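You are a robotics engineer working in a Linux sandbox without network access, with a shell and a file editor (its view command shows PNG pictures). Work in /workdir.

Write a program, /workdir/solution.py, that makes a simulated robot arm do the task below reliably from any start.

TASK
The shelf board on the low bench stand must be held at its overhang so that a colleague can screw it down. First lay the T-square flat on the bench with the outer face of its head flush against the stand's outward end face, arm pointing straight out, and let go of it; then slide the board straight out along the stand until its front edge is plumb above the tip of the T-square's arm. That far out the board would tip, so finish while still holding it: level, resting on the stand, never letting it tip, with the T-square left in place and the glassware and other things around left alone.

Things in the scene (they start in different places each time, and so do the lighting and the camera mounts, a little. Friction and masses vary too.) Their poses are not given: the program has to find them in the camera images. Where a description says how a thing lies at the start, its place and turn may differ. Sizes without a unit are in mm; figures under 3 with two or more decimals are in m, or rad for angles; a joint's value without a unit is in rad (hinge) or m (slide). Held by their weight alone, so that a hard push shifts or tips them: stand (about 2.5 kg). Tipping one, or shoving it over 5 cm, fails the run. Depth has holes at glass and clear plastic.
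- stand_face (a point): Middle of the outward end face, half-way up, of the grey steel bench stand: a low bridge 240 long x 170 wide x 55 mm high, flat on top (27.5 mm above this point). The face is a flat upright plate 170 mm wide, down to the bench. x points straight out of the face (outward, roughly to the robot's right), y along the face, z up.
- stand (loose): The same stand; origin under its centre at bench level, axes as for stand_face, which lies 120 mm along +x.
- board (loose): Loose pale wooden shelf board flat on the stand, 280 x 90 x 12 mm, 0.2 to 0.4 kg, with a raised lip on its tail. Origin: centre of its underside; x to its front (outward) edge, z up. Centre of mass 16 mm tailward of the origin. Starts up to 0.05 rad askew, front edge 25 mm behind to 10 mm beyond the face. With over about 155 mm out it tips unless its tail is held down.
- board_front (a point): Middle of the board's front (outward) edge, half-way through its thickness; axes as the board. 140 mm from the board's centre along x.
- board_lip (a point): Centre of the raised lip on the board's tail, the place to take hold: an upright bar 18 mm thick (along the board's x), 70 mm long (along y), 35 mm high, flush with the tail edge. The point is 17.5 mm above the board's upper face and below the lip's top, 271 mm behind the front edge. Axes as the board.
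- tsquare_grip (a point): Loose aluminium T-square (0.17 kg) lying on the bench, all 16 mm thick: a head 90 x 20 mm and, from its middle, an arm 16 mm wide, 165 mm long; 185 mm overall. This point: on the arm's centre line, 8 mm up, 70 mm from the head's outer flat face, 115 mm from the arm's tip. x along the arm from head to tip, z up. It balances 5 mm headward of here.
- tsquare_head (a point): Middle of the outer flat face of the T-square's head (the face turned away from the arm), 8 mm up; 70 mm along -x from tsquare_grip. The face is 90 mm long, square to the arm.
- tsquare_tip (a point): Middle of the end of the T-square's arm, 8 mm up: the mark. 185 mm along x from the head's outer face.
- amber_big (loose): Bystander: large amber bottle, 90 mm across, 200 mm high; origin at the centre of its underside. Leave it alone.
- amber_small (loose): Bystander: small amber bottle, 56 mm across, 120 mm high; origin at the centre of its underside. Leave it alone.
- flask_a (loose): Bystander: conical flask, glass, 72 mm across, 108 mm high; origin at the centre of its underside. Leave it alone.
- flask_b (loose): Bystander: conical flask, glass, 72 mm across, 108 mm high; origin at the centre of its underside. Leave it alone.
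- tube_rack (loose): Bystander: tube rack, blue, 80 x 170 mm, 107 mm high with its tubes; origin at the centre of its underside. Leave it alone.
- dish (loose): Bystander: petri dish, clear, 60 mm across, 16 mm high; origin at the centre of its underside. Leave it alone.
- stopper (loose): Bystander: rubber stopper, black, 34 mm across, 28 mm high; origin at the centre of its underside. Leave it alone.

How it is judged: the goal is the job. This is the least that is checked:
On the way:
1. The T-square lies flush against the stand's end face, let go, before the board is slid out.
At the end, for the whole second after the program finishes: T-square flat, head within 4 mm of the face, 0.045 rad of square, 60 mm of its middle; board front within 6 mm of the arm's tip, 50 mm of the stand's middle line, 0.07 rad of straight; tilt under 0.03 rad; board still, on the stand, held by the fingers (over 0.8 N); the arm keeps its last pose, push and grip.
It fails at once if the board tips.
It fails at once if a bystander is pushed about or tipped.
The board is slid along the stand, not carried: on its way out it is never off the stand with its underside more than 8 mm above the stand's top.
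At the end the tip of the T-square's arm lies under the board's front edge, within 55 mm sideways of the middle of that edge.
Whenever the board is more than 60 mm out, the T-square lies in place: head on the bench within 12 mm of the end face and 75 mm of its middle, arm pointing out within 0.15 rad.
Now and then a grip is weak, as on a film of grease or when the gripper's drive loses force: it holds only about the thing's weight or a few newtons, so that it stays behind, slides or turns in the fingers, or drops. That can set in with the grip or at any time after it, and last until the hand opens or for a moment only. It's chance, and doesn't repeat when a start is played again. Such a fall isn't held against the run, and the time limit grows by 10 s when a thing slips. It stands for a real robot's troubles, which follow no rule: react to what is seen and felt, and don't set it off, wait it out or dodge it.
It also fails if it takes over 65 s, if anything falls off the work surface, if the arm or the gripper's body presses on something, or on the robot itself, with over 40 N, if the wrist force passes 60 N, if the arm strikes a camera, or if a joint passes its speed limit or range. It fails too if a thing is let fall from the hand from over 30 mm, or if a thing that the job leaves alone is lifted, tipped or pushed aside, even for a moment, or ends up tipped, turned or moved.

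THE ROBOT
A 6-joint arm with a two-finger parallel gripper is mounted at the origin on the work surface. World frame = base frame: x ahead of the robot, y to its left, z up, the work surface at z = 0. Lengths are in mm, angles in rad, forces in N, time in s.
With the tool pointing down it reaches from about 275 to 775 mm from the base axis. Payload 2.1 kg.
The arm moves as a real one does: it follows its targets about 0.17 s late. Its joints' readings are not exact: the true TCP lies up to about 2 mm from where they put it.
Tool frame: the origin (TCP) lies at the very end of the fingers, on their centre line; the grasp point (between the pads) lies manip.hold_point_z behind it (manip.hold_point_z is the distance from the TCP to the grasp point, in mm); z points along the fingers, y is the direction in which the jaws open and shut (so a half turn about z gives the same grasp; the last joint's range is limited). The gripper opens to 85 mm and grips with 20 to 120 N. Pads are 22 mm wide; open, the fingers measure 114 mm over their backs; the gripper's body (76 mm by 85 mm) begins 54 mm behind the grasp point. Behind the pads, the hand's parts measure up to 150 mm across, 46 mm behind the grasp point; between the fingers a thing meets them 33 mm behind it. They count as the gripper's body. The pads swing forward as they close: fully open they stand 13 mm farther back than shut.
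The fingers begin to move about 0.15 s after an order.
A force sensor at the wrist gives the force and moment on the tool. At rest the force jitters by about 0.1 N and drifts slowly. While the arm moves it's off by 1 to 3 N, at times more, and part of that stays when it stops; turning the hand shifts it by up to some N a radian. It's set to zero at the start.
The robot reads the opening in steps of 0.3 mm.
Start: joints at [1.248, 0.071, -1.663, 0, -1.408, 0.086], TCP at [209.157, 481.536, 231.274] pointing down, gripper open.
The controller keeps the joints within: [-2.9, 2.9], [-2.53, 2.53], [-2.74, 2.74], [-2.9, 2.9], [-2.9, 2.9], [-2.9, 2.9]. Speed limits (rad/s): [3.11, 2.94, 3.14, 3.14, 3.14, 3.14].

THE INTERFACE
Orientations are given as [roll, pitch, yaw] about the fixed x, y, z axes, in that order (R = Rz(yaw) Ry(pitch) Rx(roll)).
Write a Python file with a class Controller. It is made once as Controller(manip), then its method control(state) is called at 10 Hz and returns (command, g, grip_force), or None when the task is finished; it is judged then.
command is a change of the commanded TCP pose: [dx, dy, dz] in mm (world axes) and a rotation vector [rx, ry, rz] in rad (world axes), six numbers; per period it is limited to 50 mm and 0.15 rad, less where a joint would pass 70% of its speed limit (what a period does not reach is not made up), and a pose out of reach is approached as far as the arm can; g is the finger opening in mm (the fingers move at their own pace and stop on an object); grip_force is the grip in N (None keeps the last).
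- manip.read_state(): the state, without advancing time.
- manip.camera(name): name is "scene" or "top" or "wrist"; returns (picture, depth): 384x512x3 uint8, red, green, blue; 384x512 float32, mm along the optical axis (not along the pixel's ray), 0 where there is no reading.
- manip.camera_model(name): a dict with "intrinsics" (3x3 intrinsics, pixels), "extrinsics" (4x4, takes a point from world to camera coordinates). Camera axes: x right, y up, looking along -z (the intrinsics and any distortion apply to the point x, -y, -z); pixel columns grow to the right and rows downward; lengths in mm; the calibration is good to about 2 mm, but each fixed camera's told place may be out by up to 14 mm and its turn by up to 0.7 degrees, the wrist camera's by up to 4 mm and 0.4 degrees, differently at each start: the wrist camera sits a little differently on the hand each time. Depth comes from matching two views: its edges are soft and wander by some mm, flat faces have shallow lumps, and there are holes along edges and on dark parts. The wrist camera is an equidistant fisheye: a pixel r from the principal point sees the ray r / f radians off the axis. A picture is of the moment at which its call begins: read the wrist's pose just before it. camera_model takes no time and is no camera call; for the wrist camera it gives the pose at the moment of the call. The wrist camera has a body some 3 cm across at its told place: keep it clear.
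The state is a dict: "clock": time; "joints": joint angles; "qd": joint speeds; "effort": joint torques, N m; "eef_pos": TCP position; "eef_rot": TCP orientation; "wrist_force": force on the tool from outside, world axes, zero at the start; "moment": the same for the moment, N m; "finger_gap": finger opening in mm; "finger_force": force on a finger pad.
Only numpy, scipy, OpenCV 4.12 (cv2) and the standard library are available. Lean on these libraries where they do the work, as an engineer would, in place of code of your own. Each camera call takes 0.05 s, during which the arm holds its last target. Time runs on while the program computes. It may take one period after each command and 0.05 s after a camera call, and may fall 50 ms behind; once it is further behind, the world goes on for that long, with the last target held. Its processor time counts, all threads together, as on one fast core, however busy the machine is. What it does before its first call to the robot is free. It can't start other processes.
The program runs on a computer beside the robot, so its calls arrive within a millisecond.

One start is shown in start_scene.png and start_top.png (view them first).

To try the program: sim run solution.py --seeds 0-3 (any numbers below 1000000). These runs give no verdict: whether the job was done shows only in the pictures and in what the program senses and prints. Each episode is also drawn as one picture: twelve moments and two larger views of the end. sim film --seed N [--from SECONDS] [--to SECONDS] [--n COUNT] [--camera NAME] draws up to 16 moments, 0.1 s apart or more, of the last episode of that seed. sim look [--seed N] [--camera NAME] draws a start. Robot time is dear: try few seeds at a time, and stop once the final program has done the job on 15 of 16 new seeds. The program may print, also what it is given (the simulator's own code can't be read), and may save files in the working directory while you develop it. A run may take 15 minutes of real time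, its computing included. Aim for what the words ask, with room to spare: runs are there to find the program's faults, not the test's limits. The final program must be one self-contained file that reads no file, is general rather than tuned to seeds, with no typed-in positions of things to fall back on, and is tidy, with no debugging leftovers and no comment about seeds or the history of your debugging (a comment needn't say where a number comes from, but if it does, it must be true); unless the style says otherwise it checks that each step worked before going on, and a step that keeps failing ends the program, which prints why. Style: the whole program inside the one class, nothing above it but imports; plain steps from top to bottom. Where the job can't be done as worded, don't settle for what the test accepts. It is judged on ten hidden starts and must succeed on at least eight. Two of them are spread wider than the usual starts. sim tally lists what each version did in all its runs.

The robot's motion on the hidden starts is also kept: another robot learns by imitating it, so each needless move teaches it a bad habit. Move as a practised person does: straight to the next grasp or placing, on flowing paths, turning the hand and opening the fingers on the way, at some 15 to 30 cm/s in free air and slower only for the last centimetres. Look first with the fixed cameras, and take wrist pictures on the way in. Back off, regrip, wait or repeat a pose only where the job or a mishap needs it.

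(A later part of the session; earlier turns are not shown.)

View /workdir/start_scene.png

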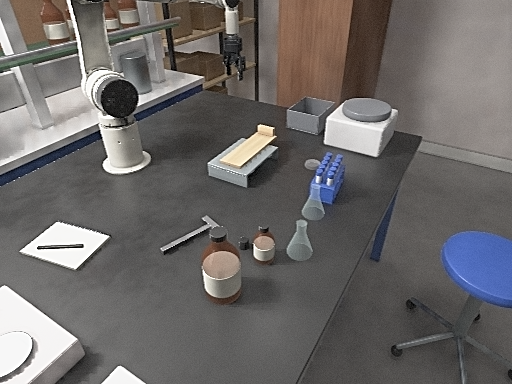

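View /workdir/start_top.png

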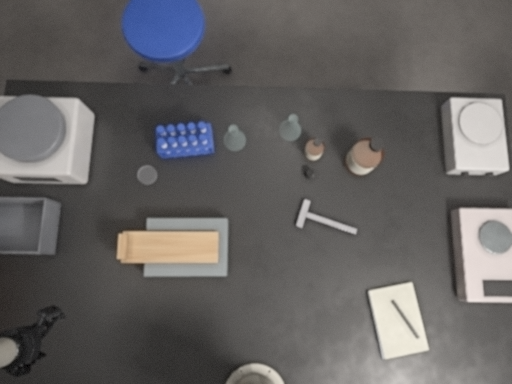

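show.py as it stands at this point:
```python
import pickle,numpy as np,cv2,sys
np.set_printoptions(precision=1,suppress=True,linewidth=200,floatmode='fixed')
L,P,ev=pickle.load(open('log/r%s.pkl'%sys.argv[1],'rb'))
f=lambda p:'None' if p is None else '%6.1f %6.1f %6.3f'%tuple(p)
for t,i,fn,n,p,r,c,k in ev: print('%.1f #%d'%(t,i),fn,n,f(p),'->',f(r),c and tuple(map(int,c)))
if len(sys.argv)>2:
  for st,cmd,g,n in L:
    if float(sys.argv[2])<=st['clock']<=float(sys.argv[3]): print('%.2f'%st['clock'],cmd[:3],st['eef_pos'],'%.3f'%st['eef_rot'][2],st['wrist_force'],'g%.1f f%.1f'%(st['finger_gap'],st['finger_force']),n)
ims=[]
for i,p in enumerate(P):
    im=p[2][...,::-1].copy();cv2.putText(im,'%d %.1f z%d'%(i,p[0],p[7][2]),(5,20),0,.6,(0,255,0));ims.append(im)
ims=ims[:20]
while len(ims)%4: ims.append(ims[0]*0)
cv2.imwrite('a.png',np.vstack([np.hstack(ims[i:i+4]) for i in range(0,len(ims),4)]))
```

```bash
cd /workdir; python3 show.py 5 | tail -12; cp a.png b.png; python3 show.py 7 6 8.2|cut -c1-150; cp a.png c.png; python3 show.py 6 4 15|cut -c1-150
```

View /workdir/a.png

View /workdir/b.png

```text
13.1 #15 spot_overhang S  573.0  -50.9 -1.822 -> None (83, 0, 83)
13.1 #15 spot_overhang B  622.1   83.9 -1.815 ->  621.2   82.5 -1.815 (22, 41, 64)
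13.3 #16 spot_overhang S  573.0  -50.9 -1.822 -> None (82, 0, 82)
13.3 #16 spot_overhang B  619.3   73.3 -1.817 ->  618.4   71.9 -1.816 (22, 42, 65)
13.4 #17 spot_overhang S  573.0  -50.9 -1.822 -> None (81, 0, 81)
13.4 #17 spot_overhang B  616.6   62.6 -1.818 ->  615.7   61.1 -1.817 (23, 41, 66)
13.6 #18 spot_overhang S  573.0  -50.9 -1.822 -> None (80, 0, 80)
13.6 #18 spot_overhang B  613.9   51.9 -1.819 ->  613.1   50.5 -1.819 (24, 42, 66)
13.7 #19 spot_overhang S  573.0  -50.9 -1.822 -> None (83, 0, 83)
13.7 #19 spot_overhang B  611.3   41.4 -1.821 ->  610.3   40.0 -1.820 (24, 42, 66)
14.2 #20 spot_overhang S  573.0  -50.9 -1.822 -> None (86, 0, 87)
14.2 #20 spot_overhang B  608.4   29.8 -1.822 ->  607.4   28.3 -1.821 (24, 43, 67)
1.8 #1 spot_stand S  465.0  130.0 -1.771 ->  455.4  126.0 -1.788 (35, 140, 175)
1.8 #1 spot_stand B  530.2  397.5 -1.796 ->  529.3  391.3 -1.832 (43, 66, 109)
2.9 #2 spot_tsquare T  505.4  -79.0 -1.942 ->  504.3  -77.6 -1.919 (41, 29, 70)
3.2 #3 spot_tsquare T  504.3  -77.6 -1.919 ->  504.9  -76.6 -1.922 (41, 118, 159)
5.1 #4 spot_in_hand T  477.2    7.3 -1.855 ->  478.2    7.8 -1.856 (36, 39, 75)
5.1 #4 spot_in_hand S  455.4  126.0 -1.788 -> None (0, 0, 0)
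5.7 #5 spot_in_hand T  453.0  106.8  4.496 ->  452.9  106.8  4.497 (37, 39, 76)
5.7 #5 spot_in_hand S  455.4  126.0 -1.788 ->  456.4  128.6 -1.791 (60, 23, 89)
9.0 #7 spot_placing S  456.4  128.6 -1.791 ->  456.3  128.2 -1.788 (54, 65, 119)
9.0 #7 spot_placing T  453.0  125.0 -1.782 ->  456.6  128.2 -1.792 (42, 116, 158)
10.4 #8 spot_board S  456.3  128.2 -1.788 ->  451.8  131.9 -1.793 (34, 124, 175)
10.4 #8 spot_board B  529.3  391.3 -1.832 ->  526.7  396.8 -1.837 (79, 65, 156)
10.9 #9 spot_board S  451.8  131.9 -1.793 ->  449.7  132.3 -1.792 (61, 34, 104)
10.9 #9 spot_board B  526.7  396.8 -1.837 ->  525.2  397.3 -1.835 (90, 63, 155)
12.8 #10 spot_overhang S  449.7  132.3 -1.792 ->  450.5  131.3 -1.774 (53, 17, 70)
12.8 #10 spot_overhang B  510.5  332.7 -1.820 ->  509.6  333.3 -1.819 (26, 43, 69)
13.5 #11 spot_overhang S  450.5  131.3 -1.774 -> None (67, 1, 85)
13.5 #11 spot_overhang B  493.2  258.1 -1.789 ->  493.2  258.1 -1.790 (27, 43, 70)
13.7 #12 spot_overhang S  450.5  131.3 -1.774 -> None (77, 0, 84)
13.7 #12 spot_overhang B  490.3  244.2 -1.785 ->  490.1  244.2 -1.785 (26, 43, 69)
13.8 #13 spot_overhang S  450.5  131.3 -1.774 -> None (76, 0, 85)
13.8 #13 spot_overhang B  487.8  233.3 -1.781 ->  487.8  233.3 -1.781 (27, 43, 70)
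13.9 #14 spot_overhang S  450.5  131.3 -1.774 -> None (86, 0, 86)
13.9 #14 spot_overhang B  485.5  223.3 -1.777 ->  485.6  223.3 -1.778 (27, 44, 71)
14.4 #15 spot_overhang S  450.5  131.3 -1.774 -> None (82, 0, 89)
14.4 #15 spot_overhang B  483.4  213.2 -1.773 ->  483.5  213.3 -1.775 (27, 44, 71)
6.08 [441.0  62.0   5.3] [439.4  54.6   7.7] 1.351 [-0.6 -0.3 -1.6] g15.1 f31.4 job/seat_tsquare/glide
6.18 [441.2  63.2   5.0] [440.2  57.5   7.0] 1.350 [-0.1  0.4 -1.6] g15.1 f31.4 job/seat_tsquare/glide
6.28 [441.4  64.0   5.0] [440.8  60.4   6.1] 1.350 [ 0.2 -0.6 -2.0] g15.1 f31.4 job/seat_tsquare/feel
6.38 [441.6  64.7   5.0] [441.1  62.4   5.5] 1.350 [ 0.0 -0.3 -2.2] g15.1 f31.4 job/seat_tsquare/feel
6.48 [441.8  65.5   5.0] [441.3  63.5   5.3] 1.350 [ 0.0 -0.1 -1.6] g15.1 f31.4 job/seat_tsquare/feel
6.58 [441.9  66.3   5.0] [441.6  64.4   5.3] 1.350 [ 0.2 -0.6 -2.1] g15.1 f31.4 job/seat_tsquare/feel
6.68 [442.1  67.1   5.0] [441.8  65.1   5.3] 1.350 [-0.6 -2.0 -1.8] g15.1 f31.3 job/seat_tsquare/feel
6.78 [442.3  67.9   5.0] [442.0  65.9   5.3] 1.349 [-0.3 -2.0 -0.6] g15.4 f19.1 job/seat_tsquare/feel
6.88 [442.5  68.6   5.0] [442.2  66.8   5.3] 1.350 [-0.4 -1.8  0.4] g15.4 f18.5 job/seat_tsquare/feel
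6.98 [442.6  69.4   5.0] [442.4  67.6   5.3] 1.350 [-0.6 -1.8  0.5] g15.4 f18.5 job/seat_tsquare/feel
7.08 [442.8  70.2   5.0] [442.6  68.4   5.3] 1.350 [-1.2 -1.5  0.5] g15.4 f18.5 job/seat_tsquare/feel
7.18 [443.0  71.0   5.0] [442.8  69.2   5.3] 1.350 [-1.2 -1.7  0.6] g15.4 f18.5 job/seat_tsquare/feel
7.28 [443.0  71.0   5.0] [442.9  69.9   5.3] 1.350 [-1.3 -1.9  0.5] g15.4 f18.5 job/seat_tsquare/feel
7.38 [443.0  71.0   5.0] [443.1  70.7   5.3] 1.350 [-0.8 -1.5  0.1] g15.4 f18.5 job/seat_tsquare/feel
7.48 [443.0  71.0   3.5] [443.2  71.0   5.3] 1.350 [-0.6 -1.5  0.0] g15.4 f18.5 job/let_go_and_find_tsquare/feel
7.58 [443.0  71.0   3.5] [443.2  71.1   5.2] 1.350 [-0.4 -0.5  1.9] g15.4 f18.6 job/let_go_and_find_tsquare/feel
7.68 [443.0  71.0   3.5] [443.2  71.2   4.7] 1.350 [-0.5 -0.7  1.9] g15.4 f18.5 job/let_go_and_find_tsquare/release
7.78 [443.0  71.0   3.5] [443.2  71.2   4.1] 1.350 [-0.9 -0.1  1.6] g15.4 f18.5 job/let_go_and_find_tsquare/release
7.88 [443.0  71.0   3.5] [443.3  71.2   3.9] 1.350 [-0.4 -0.4 -0.2] g21.4 f0.0 job/let_go_and_find_tsquare/release
7.98 [443.0  71.0   9.5] [443.3  71.2   3.9] 1.350 [-0.1 -0.1 -0.1] g36.2 f0.0 job/let_go_and_find_tsquare/glide
8.08 [443.0  71.0  21.5] [443.3  71.2   4.0] 1.350 [-0.1  0.1 -0.2] g41.9 f0.0 job/let_go_and_find_tsquare/glide
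8.18 [443.0  71.0  39.5] [442.0  70.9   6.5] 1.350 [-0.1 -1.0 -0.3] g41.9 f0.0 job/let_go_and_find_tsquare/glide
1.9 #1 spot_stand S  620.0   30.0 -1.321 ->  616.8   19.9 -1.353 (62, 156, 220)
1.9 #1 spot_stand B  551.2  304.4 -1.346 ->  553.6  298.1 -1.364 (67, 97, 164)
3.2 #2 spot_tsquare T  411.8 -155.1 -1.382 ->  412.9 -153.1 -1.353 (42, 64, 106)
3.5 #3 spot_tsquare T  412.9 -153.1 -1.353 ->  413.1 -153.2 -1.351 (36, 118, 154)
6.1 #4 spot_in_hand T  516.8  -40.5 -1.352 -> None (0, 2, 2)
6.1 #4 spot_in_hand S  616.8   19.9 -1.353 -> None (58, 4, 63)
9.1 #6 spot_placing S  616.8   19.9 -1.353 ->  619.3   19.9 -1.355 (83, 42, 125)
9.1 #6 spot_placing T  534.1  -37.8 -1.382 ->  530.5  -36.2 -1.350 (85, 118, 203)
9.4 #7 spot_tsquare T  530.5  -36.2 -1.350 ->  530.4  -36.2 -1.350 (85, 118, 203)
9.8 #8 spot_tsquare T  530.4  -36.2 -1.350 ->  530.7  -36.3 -1.353 (85, 117, 203)
12.0 #9 spot_in_hand T  507.0  -23.5  4.929 ->  504.6  -23.0  4.933 (39, 34, 77)
12.0 #9 spot_in_hand S  619.3   19.9 -1.355 -> None (0, 10, 11)
12.6 #10 spot_in_hand T  590.4   -6.5 -1.355 ->  590.5   -6.5 -1.355 (37, 36, 74)
12.6 #10 spot_in_hand S  619.3   19.9 -1.355 ->  619.3   20.1 -1.357 (83, 24, 107)
15.7 #12 spot_placing S  619.3   20.1 -1.357 ->  619.0   20.4 -1.356 (83, 64, 147)
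15.7 #12 spot_placing T  599.6   16.4 -1.382 ->  596.0   15.6 -1.357 (42, 116, 158)
17.3 #13 spot_board S  619.0   20.4 -1.356 ->  617.6   22.8 -1.355 (70, 111, 181)
17.3 #13 spot_board B  553.6  298.1 -1.364 ->  555.2  301.1 -1.364 (90, 59, 163)
17.6 #14 spot_board S  617.6   22.8 -1.355 ->  617.4   23.5 -1.356 (36, 112, 148)
17.6 #14 spot_board B  555.2  301.1 -1.364 ->  555.2  301.6 -1.364 (91, 64, 167)
19.6 #15 spot_overhang S  617.4   23.5 -1.356 ->  618.1   23.4 -1.356 (56, 92, 148)
19.6 #15 spot_overhang B  571.4  226.2 -1.361 ->  570.7  228.2 -1.355 (24, 44, 69)
20.4 #16 spot_overhang S  618.1   23.4 -1.356 ->  618.8   23.5 -1.353 (99, 79, 178)
20.4 #16 spot_overhang B  590.5  142.7 -1.356 ->  590.3  142.6 -1.355 (22, 44, 68)
21.1 #17 spot_overhang S  618.8   23.5 -1.353 ->  618.9   23.7 -1.355 (99, 79, 178)
21.1 #17 spot_overhang B  598.8  108.1 -1.353 ->  598.9  108.2 -1.354 (22, 44, 67)
4.09 [ 427.2 -216.6    3.5] [ 427.0 -216.5   12.0] 1.789 [ 0.5  0.8 -1.0] g41.9 f0.0 job/take_tsquare/arrive
4.19 [ 427.2 -216.6    3.5] [ 427.0 -216.4    6.6] 1.789 [ 0.0  0.2 -0.3] g41.9 f0.0 job/take_tsquare/close_on
4.29 [ 427.2 -216.6    4.7] [ 427.2 -216.6    4.9] 1.790 [ 0.3  0.7 -0.0] g41.9 f0.0 job/take_tsquare/close_on
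4.39 [ 427.2 -216.6    4.7] [ 427.5 -216.7    4.7] 1.790 [ 0.0  0.6 -0.1] g36.2 f0.0 job/take_tsquare/close_on
4.49 [ 427.2 -216.6    4.7] [ 427.5 -216.7    4.7] 1.790 [ 0.0  0.8 -0.2] g21.1 f0.0 job/take_tsquare/close_on
4.59 [ 426.9 -216.3   10.7] [ 427.5 -216.7    4.8] 1.790 [ 0.2  0.7 -0.3] g15.1 f30.9 job/carry_tsquare/glide
4.69 [ 424.1 -213.5   21.9] [ 427.1 -216.5    5.0] 1.790 [ 0.4  0.2 -2.4] g15.1 f30.8 job/carry_tsquare/glide
4.79 [ 414.5 -203.8   33.2] [ 426.1 -216.0    8.0] 1.790 [ 0.1  0.3 -2.0] g15.1 f30.7 job/carry_tsquare/glide
4.89 [ 400.9 -190.0   37.6] [ 424.1 -214.0   16.2] 1.789 [ 1.2 -0.3 -2.4] g15.1 f30.7 job/carry_tsquare/glide
4.99 [ 388.4 -174.6   38.0] [ 418.3 -207.7   26.7] 1.789 [ 0.3 -0.8 -0.3] g15.1 f30.8 job/carry_tsquare/glide
5.09 [ 393.5 -156.4   38.0] [ 408.1 -196.8   34.6] 1.789 [-0.0  0.5 -0.5] g15.1 f30.8 job/carry_tsquare/glide
5.19 [ 409.6 -144.6   38.0] [ 397.2 -182.7   38.3] 1.788 [-0.6 -0.2 -0.1] g15.1 f30.8 job/carry_tsquare/glide
5.29 [ 427.6 -136.0   38.0] [ 395.4 -166.9   40.2] 1.788 [-1.9 -0.3 -1.9] g15.1 f30.8 job/carry_tsquare/glide
5.39 [ 446.3 -128.9   38.0] [ 404.3 -152.7   40.7] 1.790 [-1.6  0.4 -2.6] g15.4 f13.6 job/carry_tsquare/glide
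5.49 [ 465.4 -122.8   38.0] [ 419.2 -141.9   40.4] 1.791 [ 0.5  0.9 -1.8] g14.4 f34.3 job/carry_tsquare/glide
5.59 [ 484.6 -117.4   38.0] [ 436.4 -133.5   39.8] 1.791 [ 0.6  1.7 -2.2] g14.4 f34.3 job/carry_tsquare/glide
5.69 [ 503.9 -112.2   37.9] [ 454.7 -126.6   39.6] 1.790 [-0.3  0.3 -2.7] g14.4 f34.3 job/carry_tsquare/glide
5.79 [ 523.1 -106.6   37.3] [ 473.6 -120.6   39.5] 1.790 [ 0.2  1.1 -2.5] g14.4 f34.3 job/carry_tsquare/glide
5.89 [ 542.2 -100.7   36.2] [ 492.8 -115.2   39.4] 1.790 [-0.3  0.8 -2.7] g14.4 f34.3 job/carry_tsquare/glide
5.99 [561.0 -94.1  34.3] [ 512.0 -109.8   39.1] 1.789 [-1.5 -0.8 -1.5] g14.4 f34.3 job/carry_tsquare/glide
6.09 [546.1 -99.1  36.2] [ 531.2 -104.0   38.2] 1.789 [ 0.5  1.3 -1.3] g14.4 f34.3 job/carry_tsquare/glide
6.24 [546.1 -99.1  34.2] [553.6 -96.2  35.1] 1.791 [ 2.5  2.0 -1.0] g14.4 f34.3 job/let_go_and_find_tsquare/feel
6.34 [546.1 -99.1  32.2] [549.7 -96.5  34.0] 1.791 [-0.8  0.9 -2.8] g14.4 f34.3 job/let_go_and_find_tsquare/feel
6.44 [546.1 -99.1  30.2] [546.7 -98.3  36.2] 1.789 [ 0.4  0.8 -1.4] g14.4 f34.3 job/let_go_and_find_tsquare/feel
6.54 [546.1 -99.1  28.2] [547.1 -99.0  35.9] 1.788 [ 0.5  0.9 -1.5] g14.4 f34.3 job/let_go_and_find_tsquare/feel
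6.64 [546.1 -99.1  26.2] [546.8 -99.0  33.2] 1.789 [ 0.4  0.4 -1.5] g14.4 f34.3 job/let_go_and_find_tsquare/feel
6.74 [546.1 -99.1  24.2] [546.3 -99.0  30.2] 1.789 [ 0.4 -0.0 -1.1] g14.4 f34.3 job/let_go_and_find_tsquare/feel
6.84 [546.1 -99.1  22.2] [546.1 -99.0  27.7] 1.789 [ 0.2  1.1 -2.4] g14.4 f34.3 job/let_go_and_find_tsquare/feel
6.94 [546.1 -99.1  20.2] [546.1 -99.0  25.7] 1.789 [ 0.5  1.1 -1.5] g14.4 f34.3 job/let_go_and_find_tsquare/feel
7.04 [546.1 -99.1  18.2] [546.1 -99.0  23.6] 1.789 [ 0.9  0.8 -1.7] g14.4 f34.3 job/let_go_and_find_tsquare/feel
7.14 [546.1 -99.1  16.2] [546.1 -99.0  21.6] 1.789 [ 0.3  0.8 -1.3] g14.4 f34.3 job/let_go_and_find_tsquare/feel
7.24 [546.1 -99.1  14.2] [546.1 -99.0  19.6] 1.789 [ 0.3  0.1 -2.0] g14.4 f34.3 job/let_go_and_find_tsquare/feel
7.34 [546.1 -99.1  12.2] [546.1 -99.0  17.6] 1.789 [-0.2  0.6 -1.4] g14.4 f34.3 job/let_go_and_find_tsquare/feel
7.44 [546.1 -99.1  10.2] [546.1 -99.0  15.6] 1.789 [-0.1  0.6 -1.0] g14.4 f34.3 job/let_go_and_find_tsquare/feel
7.54 [546.1 -99.1   8.2] [546.1 -99.0  13.6] 1.789 [-0.4  0.5 -1.3] g14.4 f34.3 job/let_go_and_find_tsquare/feel
7.64 [546.1 -99.1   6.2] [546.1 -99.0  11.6] 1.789 [ 0.1  0.3 -1.4] g14.4 f34.3 job/let_go_and_find_tsquare/feel
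7.74 [546.1 -99.1   9.8] [546.2 -99.0  10.3] 1.789 [-7.1  4.2 31.6] g14.4 f37.9 job/let_go_and_find_tsquare/feel
7.84 [546.1 -99.1   9.8] [546.7 -99.2  10.3] 1.789 [-6.8  3.4 31.6] g14.4 f37.9 job/let_go_and_find_tsquare/release
7.94 [546.1 -99.1   9.8] [546.7 -99.2  10.4] 1.789 [-3.8  1.5 19.9] g14.4 f36.6 job/let_go_and_find_tsquare/release
8.04 [546.1 -99.1   9.8] [546.7 -99.1  10.2] 1.789 [0.6 0.3 0.6] g20.4 f0.0 job/let_go_and_find_tsquare/release
8.14 [546.1 -99.0  15.8] [546.4 -99.1  10.0] 1.789 [0.6 0.6 0.5] g35.2 f0.0 job/let_go_and_find_tsquare/glide
8.24 [546.1 -99.0  27.8] [546.2 -99.1  10.0] 1.789 [ 0.4  0.7 -0.1] g41.9 f0.0 job/let_go_and_find_tsquare/glide
8.34 [546.3 -98.9  45.8] [544.8 -99.0  12.4] 1.789 [ 0.5 -0.2 -0.8] g41.9 f0.0 job/let_go_and_find_tsquare/glide
8.44 [546.9 -98.7  67.8] [544.6 -98.9  21.4] 1.789 [-0.1  0.7 -1.4] g41.9 f0.0 job/let_go_and_find_tsquare/glide
8.54 [547.8 -98.4  87.6] [545.7 -98.9  37.1] 1.789 [-0.1  1.5 -1.6] g41.9 f0.0 job/let_go_and_find_tsquare/glide
8.64 [548.9 -97.9 103.7] [546.8 -98.8  56.9] 1.790 [-0.5  0.7 -0.2] g41.9 f0.0 job/let_go_and_find_tsquare/glide
8.74 [550.3 -97.4 116.2] [548.0 -98.6  77.3] 1.790 [ 0.5 -0.3 -0.9] g41.9 f0.0 job/let_go_and_find_tsquare/glide
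8.84 [551.9 -96.8 124.9] [549.3 -98.2  95.3] 1.790 [ 0.9 -0.9  0.7] g41.9 f0.0 job/let_go_and_find_tsquare/glide
8.94 [553.3 -96.2 129.8] [550.5 -97.7 109.7] 1.791 [-0.7  0.7 -0.8] g41.9 f0.0 job/let_go_and_find_tsquare/glide
9.04 [553.4 -96.2 130.0] [551.7 -97.1 119.9] 1.791 [ 0.8  0.1 -0.4] g41.9 f0.0 job/let_go_and_find_tsquare/glide
9.14 [552.2 -96.7 124.1] [552.8 -96.4 126.2] 1.791 [0.3 0.7 0.9] g41.9 f0.0 job/take_tsquare/glide
9.41 [550.3 -97.4 112.3] [553.1 -96.0 129.3] 1.791 [0.2 0.9 0.2] g41.9 f0.0 job/take_tsquare/glide
9.56 [548.1 -98.3  94.5] [553.1 -96.1 126.1] 1.792 [0.8 1.3 1.1] g41.9 f0.0 job/take_tsquare/glide
9.66 [546.3 -99.0  70.5] [552.1 -96.5 118.2] 1.792 [ 0.5 -0.2  0.9] g41.9 f0.0 job/take_tsquare/glide
9.76 [545.4 -99.4  50.0] [550.1 -97.4 103.3] 1.792 [0.7 0.3 1.7] g41.9 f0.0 job/take_tsquare/glide
9.91 [545.0 -99.6  33.1] [546.4 -98.4  76.0] 1.791 [-0.2  0.6 -0.4] g41.9 f0.0 job/take_tsquare/glide
10.01 [544.8 -99.7  19.9] [546.3 -98.9  60.2] 1.791 [0.9 0.8 0.6] g41.9 f0.0 job/take_tsquare/glide
10.11 [544.8 -99.8  10.3] [545.4 -99.2  43.1] 1.790 [0.7 0.6 0.9] g41.9 f0.0 job/take_tsquare/glide
10.21 [544.7 -99.8   4.4] [544.7 -99.3  27.8] 1.790 [ 0.8 -0.0  1.0] g41.9 f0.0 job/take_tsquare/glide
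10.31 [544.7 -99.8   3.5] [544.5 -99.5  16.3] 1.789 [ 1.8 -0.3 -0.1] g41.9 f0.0 job/take_tsquare/glide
10.41 [544.7 -99.8   3.5] [544.5 -99.5   8.7] 1.789 [ 0.6  0.2 -0.3] g41.9 f0.0 job/take_tsquare/arrive
10.51 [544.7 -99.8   3.5] [544.6 -99.6   5.3] 1.789 [1.1 0.5 0.0] g41.9 f0.0 job/take_tsquare/close_on
10.61 [544.7 -99.8   4.7] [545.0 -99.6   4.6] 1.789 [ 0.8  0.9 -0.0] g41.9 f0.0 job/take_tsquare/close_on
10.71 [544.7 -99.8   4.7] [545.2 -99.6   4.5] 1.789 [ 0.7  0.8 -0.0] g36.2 f0.0 job/take_tsquare/close_on
10.81 [544.7 -99.8   4.7] [545.2 -99.6   4.5] 1.789 [ 0.4  0.7 -0.1] g21.1 f0.0 job/take_tsquare/close_on
10.91 [544.2 -99.7  10.7] [545.1 -99.6   4.7] 1.789 [ 0.9  0.7 -0.2] g15.1 f30.3 job/carry_tsquare/glide
11.01 [539.2 -99.4  21.5] [544.7 -99.5   4.8] 1.789 [ 0.5  0.5 -2.0] g15.1 f30.2 job/carry_tsquare/glide
11.11 [524.6 -98.4  31.6] [543.4 -99.4   7.7] 1.789 [ 0.4  0.6 -2.0] g15.1 f30.2 job/carry_tsquare/glide
11.21 [505.3 -97.0  36.3] [540.0 -99.2  15.6] 1.789 [ 1.1  0.3 -1.3] g15.1 f30.2 job/carry_tsquare/glide
11.31 [485.4 -95.6  37.7] [530.7 -98.6  25.5] 1.789 [ 0.6  2.2 -0.8] g15.1 f30.2 job/carry_tsquare/glide
11.41 [465.5 -93.9  37.7] [515.3 -97.5  33.3] 1.788 [ 1.7  0.8 -3.3] g15.1 f30.2 job/carry_tsquare/glide
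11.51 [471.8 -89.7  37.7] [496.4 -96.2  37.3] 1.788 [ 1.1 -0.7 -2.7] g15.1 f30.2 job/carry_tsquare/glide
11.61 [491.8 -88.2  37.7] [478.2 -94.5  39.0] 1.788 [-2.7  0.2 -2.2] g15.1 f30.2 job/carry_tsquare/glide
11.71 [511.8 -87.2  37.7] [474.3 -92.2  40.7] 1.786 [-1.6 -0.4 -1.8] g15.1 f30.2 job/carry_tsquare/glide
11.81 [531.7 -86.2  37.6] [486.0 -89.7  40.7] 1.787 [-0.2  1.0 -1.4] g15.1 f30.2 job/carry_tsquare/glide
11.91 [551.7 -84.6  36.7] [502.6 -88.0  38.8] 1.787 [-0.7  1.3 -0.2] g15.1 f30.2 job/carry_tsquare/glide
12.01 [572.2 -82.4  34.8] [521.2 -86.8  37.6] 1.787 [ 2.3 -1.4 -2.0] g15.1 f30.2 job/carry_tsquare/glide
12.16 [591.4 -78.6  30.8] [546.6 -85.0  35.8] 1.787 [ 0.5  1.0 -2.6] g15.1 f30.2 job/carry_tsquare/glide
12.26 [605.4 -73.2  24.8] [562.5 -83.4  35.2] 1.785 [-0.1  2.0 -1.3] g15.1 f30.2 job/carry_tsquare/glide
12.36 [612.7 -66.8  17.3] [581.4 -80.6  32.8] 1.784 [ 1.0  0.1 -1.4] g15.1 f30.2 job/carry_tsquare/glide
12.46 [614.4 -61.5  10.7] [596.9 -76.1  27.1] 1.783 [ 0.9  0.8 -0.6] g15.1 f30.2 job/carry_tsquare/glide
12.56 [614.0 -58.8   7.5] [606.7 -70.4  19.8] 1.782 [ 1.5  0.4 -0.9] g15.1 f30.2 job/carry_tsquare/glide
12.71 [613.4 -55.9   6.7] [612.1 -62.8  11.2] 1.783 [ 0.1  0.1 -0.8] g15.1 f30.2 job/seat_tsquare/glide
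12.81 [612.8 -53.1   5.8] [613.6 -60.1   9.6] 1.781 [ 0.1  0.7 -1.8] g15.1 f30.2 job/seat_tsquare/glide
12.91 [612.1 -50.3   5.0] [614.5 -57.5   9.0] 1.780 [ 1.2  0.5 -1.5] g15.1 f30.2 job/seat_tsquare/glide
13.01 [612.0 -49.6   5.0] [613.7 -54.6   7.5] 1.780 [ 0.3 -0.6 -0.9] g15.1 f30.2 job/seat_tsquare/feel
13.11 [611.8 -48.8   5.0] [612.7 -51.9   6.0] 1.780 [ 0.3  1.4 -1.2] g15.1 f30.2 job/seat_tsquare/feel
13.21 [611.6 -48.0   5.0] [612.1 -50.0   5.2] 1.780 [ 0.3  0.5 -0.9] g15.1 f30.2 job/seat_tsquare/feel
13.31 [611.4 -47.2   5.0] [611.9 -49.1   5.0] 1.780 [ 0.8  0.8 -1.5] g15.1 f30.2 job/seat_tsquare/feel
13.41 [611.3 -46.4   5.0] [611.8 -48.3   5.1] 1.779 [ 0.4  0.1 -1.7] g15.1 f30.2 job/seat_tsquare/feel
13.51 [611.1 -45.6   5.0] [611.8 -47.6   5.3] 1.779 [ 0.8 -1.1 -0.8] g15.1 f30.1 job/seat_tsquare/feel
13.61 [610.9 -44.9   5.0] [611.6 -46.9   5.3] 1.779 [ 1.4 -1.7 -1.1] g15.1 f29.8 job/seat_tsquare/feel
13.71 [610.8 -44.1   5.0] [611.4 -46.1   5.3] 1.779 [ 0.8 -1.9 -0.5] g15.1 f29.6 job/seat_tsquare/feel
13.81 [610.6 -43.3   5.0] [611.2 -45.3   5.4] 1.780 [ 1.0 -2.1 -0.2] g15.1 f29.6 job/seat_tsquare/feel
13.91 [610.4 -42.5   5.0] [611.0 -44.5   5.4] 1.780 [ 0.7 -2.0  0.3] g15.1 f29.6 job/seat_tsquare/feel
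14.01 [610.4 -42.5   5.0] [610.8 -43.7   5.4] 1.780 [ 0.7 -2.0  0.4] g15.1 f29.7 job/seat_tsquare/feel
14.11 [610.4 -42.5   5.0] [610.7 -42.9   5.3] 1.780 [ 0.6 -2.0  0.8] g15.1 f29.7 job/seat_tsquare/feel
14.21 [610.4 -42.5   3.5] [610.6 -42.5   5.3] 1.780 [ 0.5 -1.8  0.9] g15.1 f29.7 job/let_go_and_find_tsquare/feel
14.31 [610.4 -42.5   3.5] [610.6 -42.4   5.3] 1.780 [-0.0 -1.4  2.2] g15.1 f29.9 job/let_go_and_find_tsquare/feel
14.41 [610.4 -42.5   3.5] [610.8 -42.4   5.2] 1.780 [-0.8 -0.3  3.1] g15.1 f30.1 job/let_go_and_find_tsquare/release
14.51 [610.4 -42.5   3.5] [610.9 -42.3   4.9] 1.780 [-0.6  0.6  3.2] g15.1 f30.6 job/let_go_and_find_tsquare/release
14.61 [610.4 -42.5   3.5] [610.8 -42.2   4.3] 1.780 [0.4 0.9 0.1] g21.1 f0.0 job/let_go_and_find_tsquare/release
14.71 [610.4 -42.5   9.5] [610.5 -42.2   3.7] 1.780 [ 0.4  0.8 -0.0] g35.8 f0.0 job/let_go_and_find_tsquare/glide
14.81 [610.4 -42.5  21.5] [610.4 -42.2   3.7] 1.780 [ 0.7  0.6 -0.5] g41.9 f0.0 job/let_go_and_find_tsquare/glide
14.91 [610.4 -42.5  39.5] [609.2 -42.2   5.9] 1.780 [ 0.3  0.5 -0.2] g41.9 f0.0 job/let_go_and_find_tsquare/glide
```

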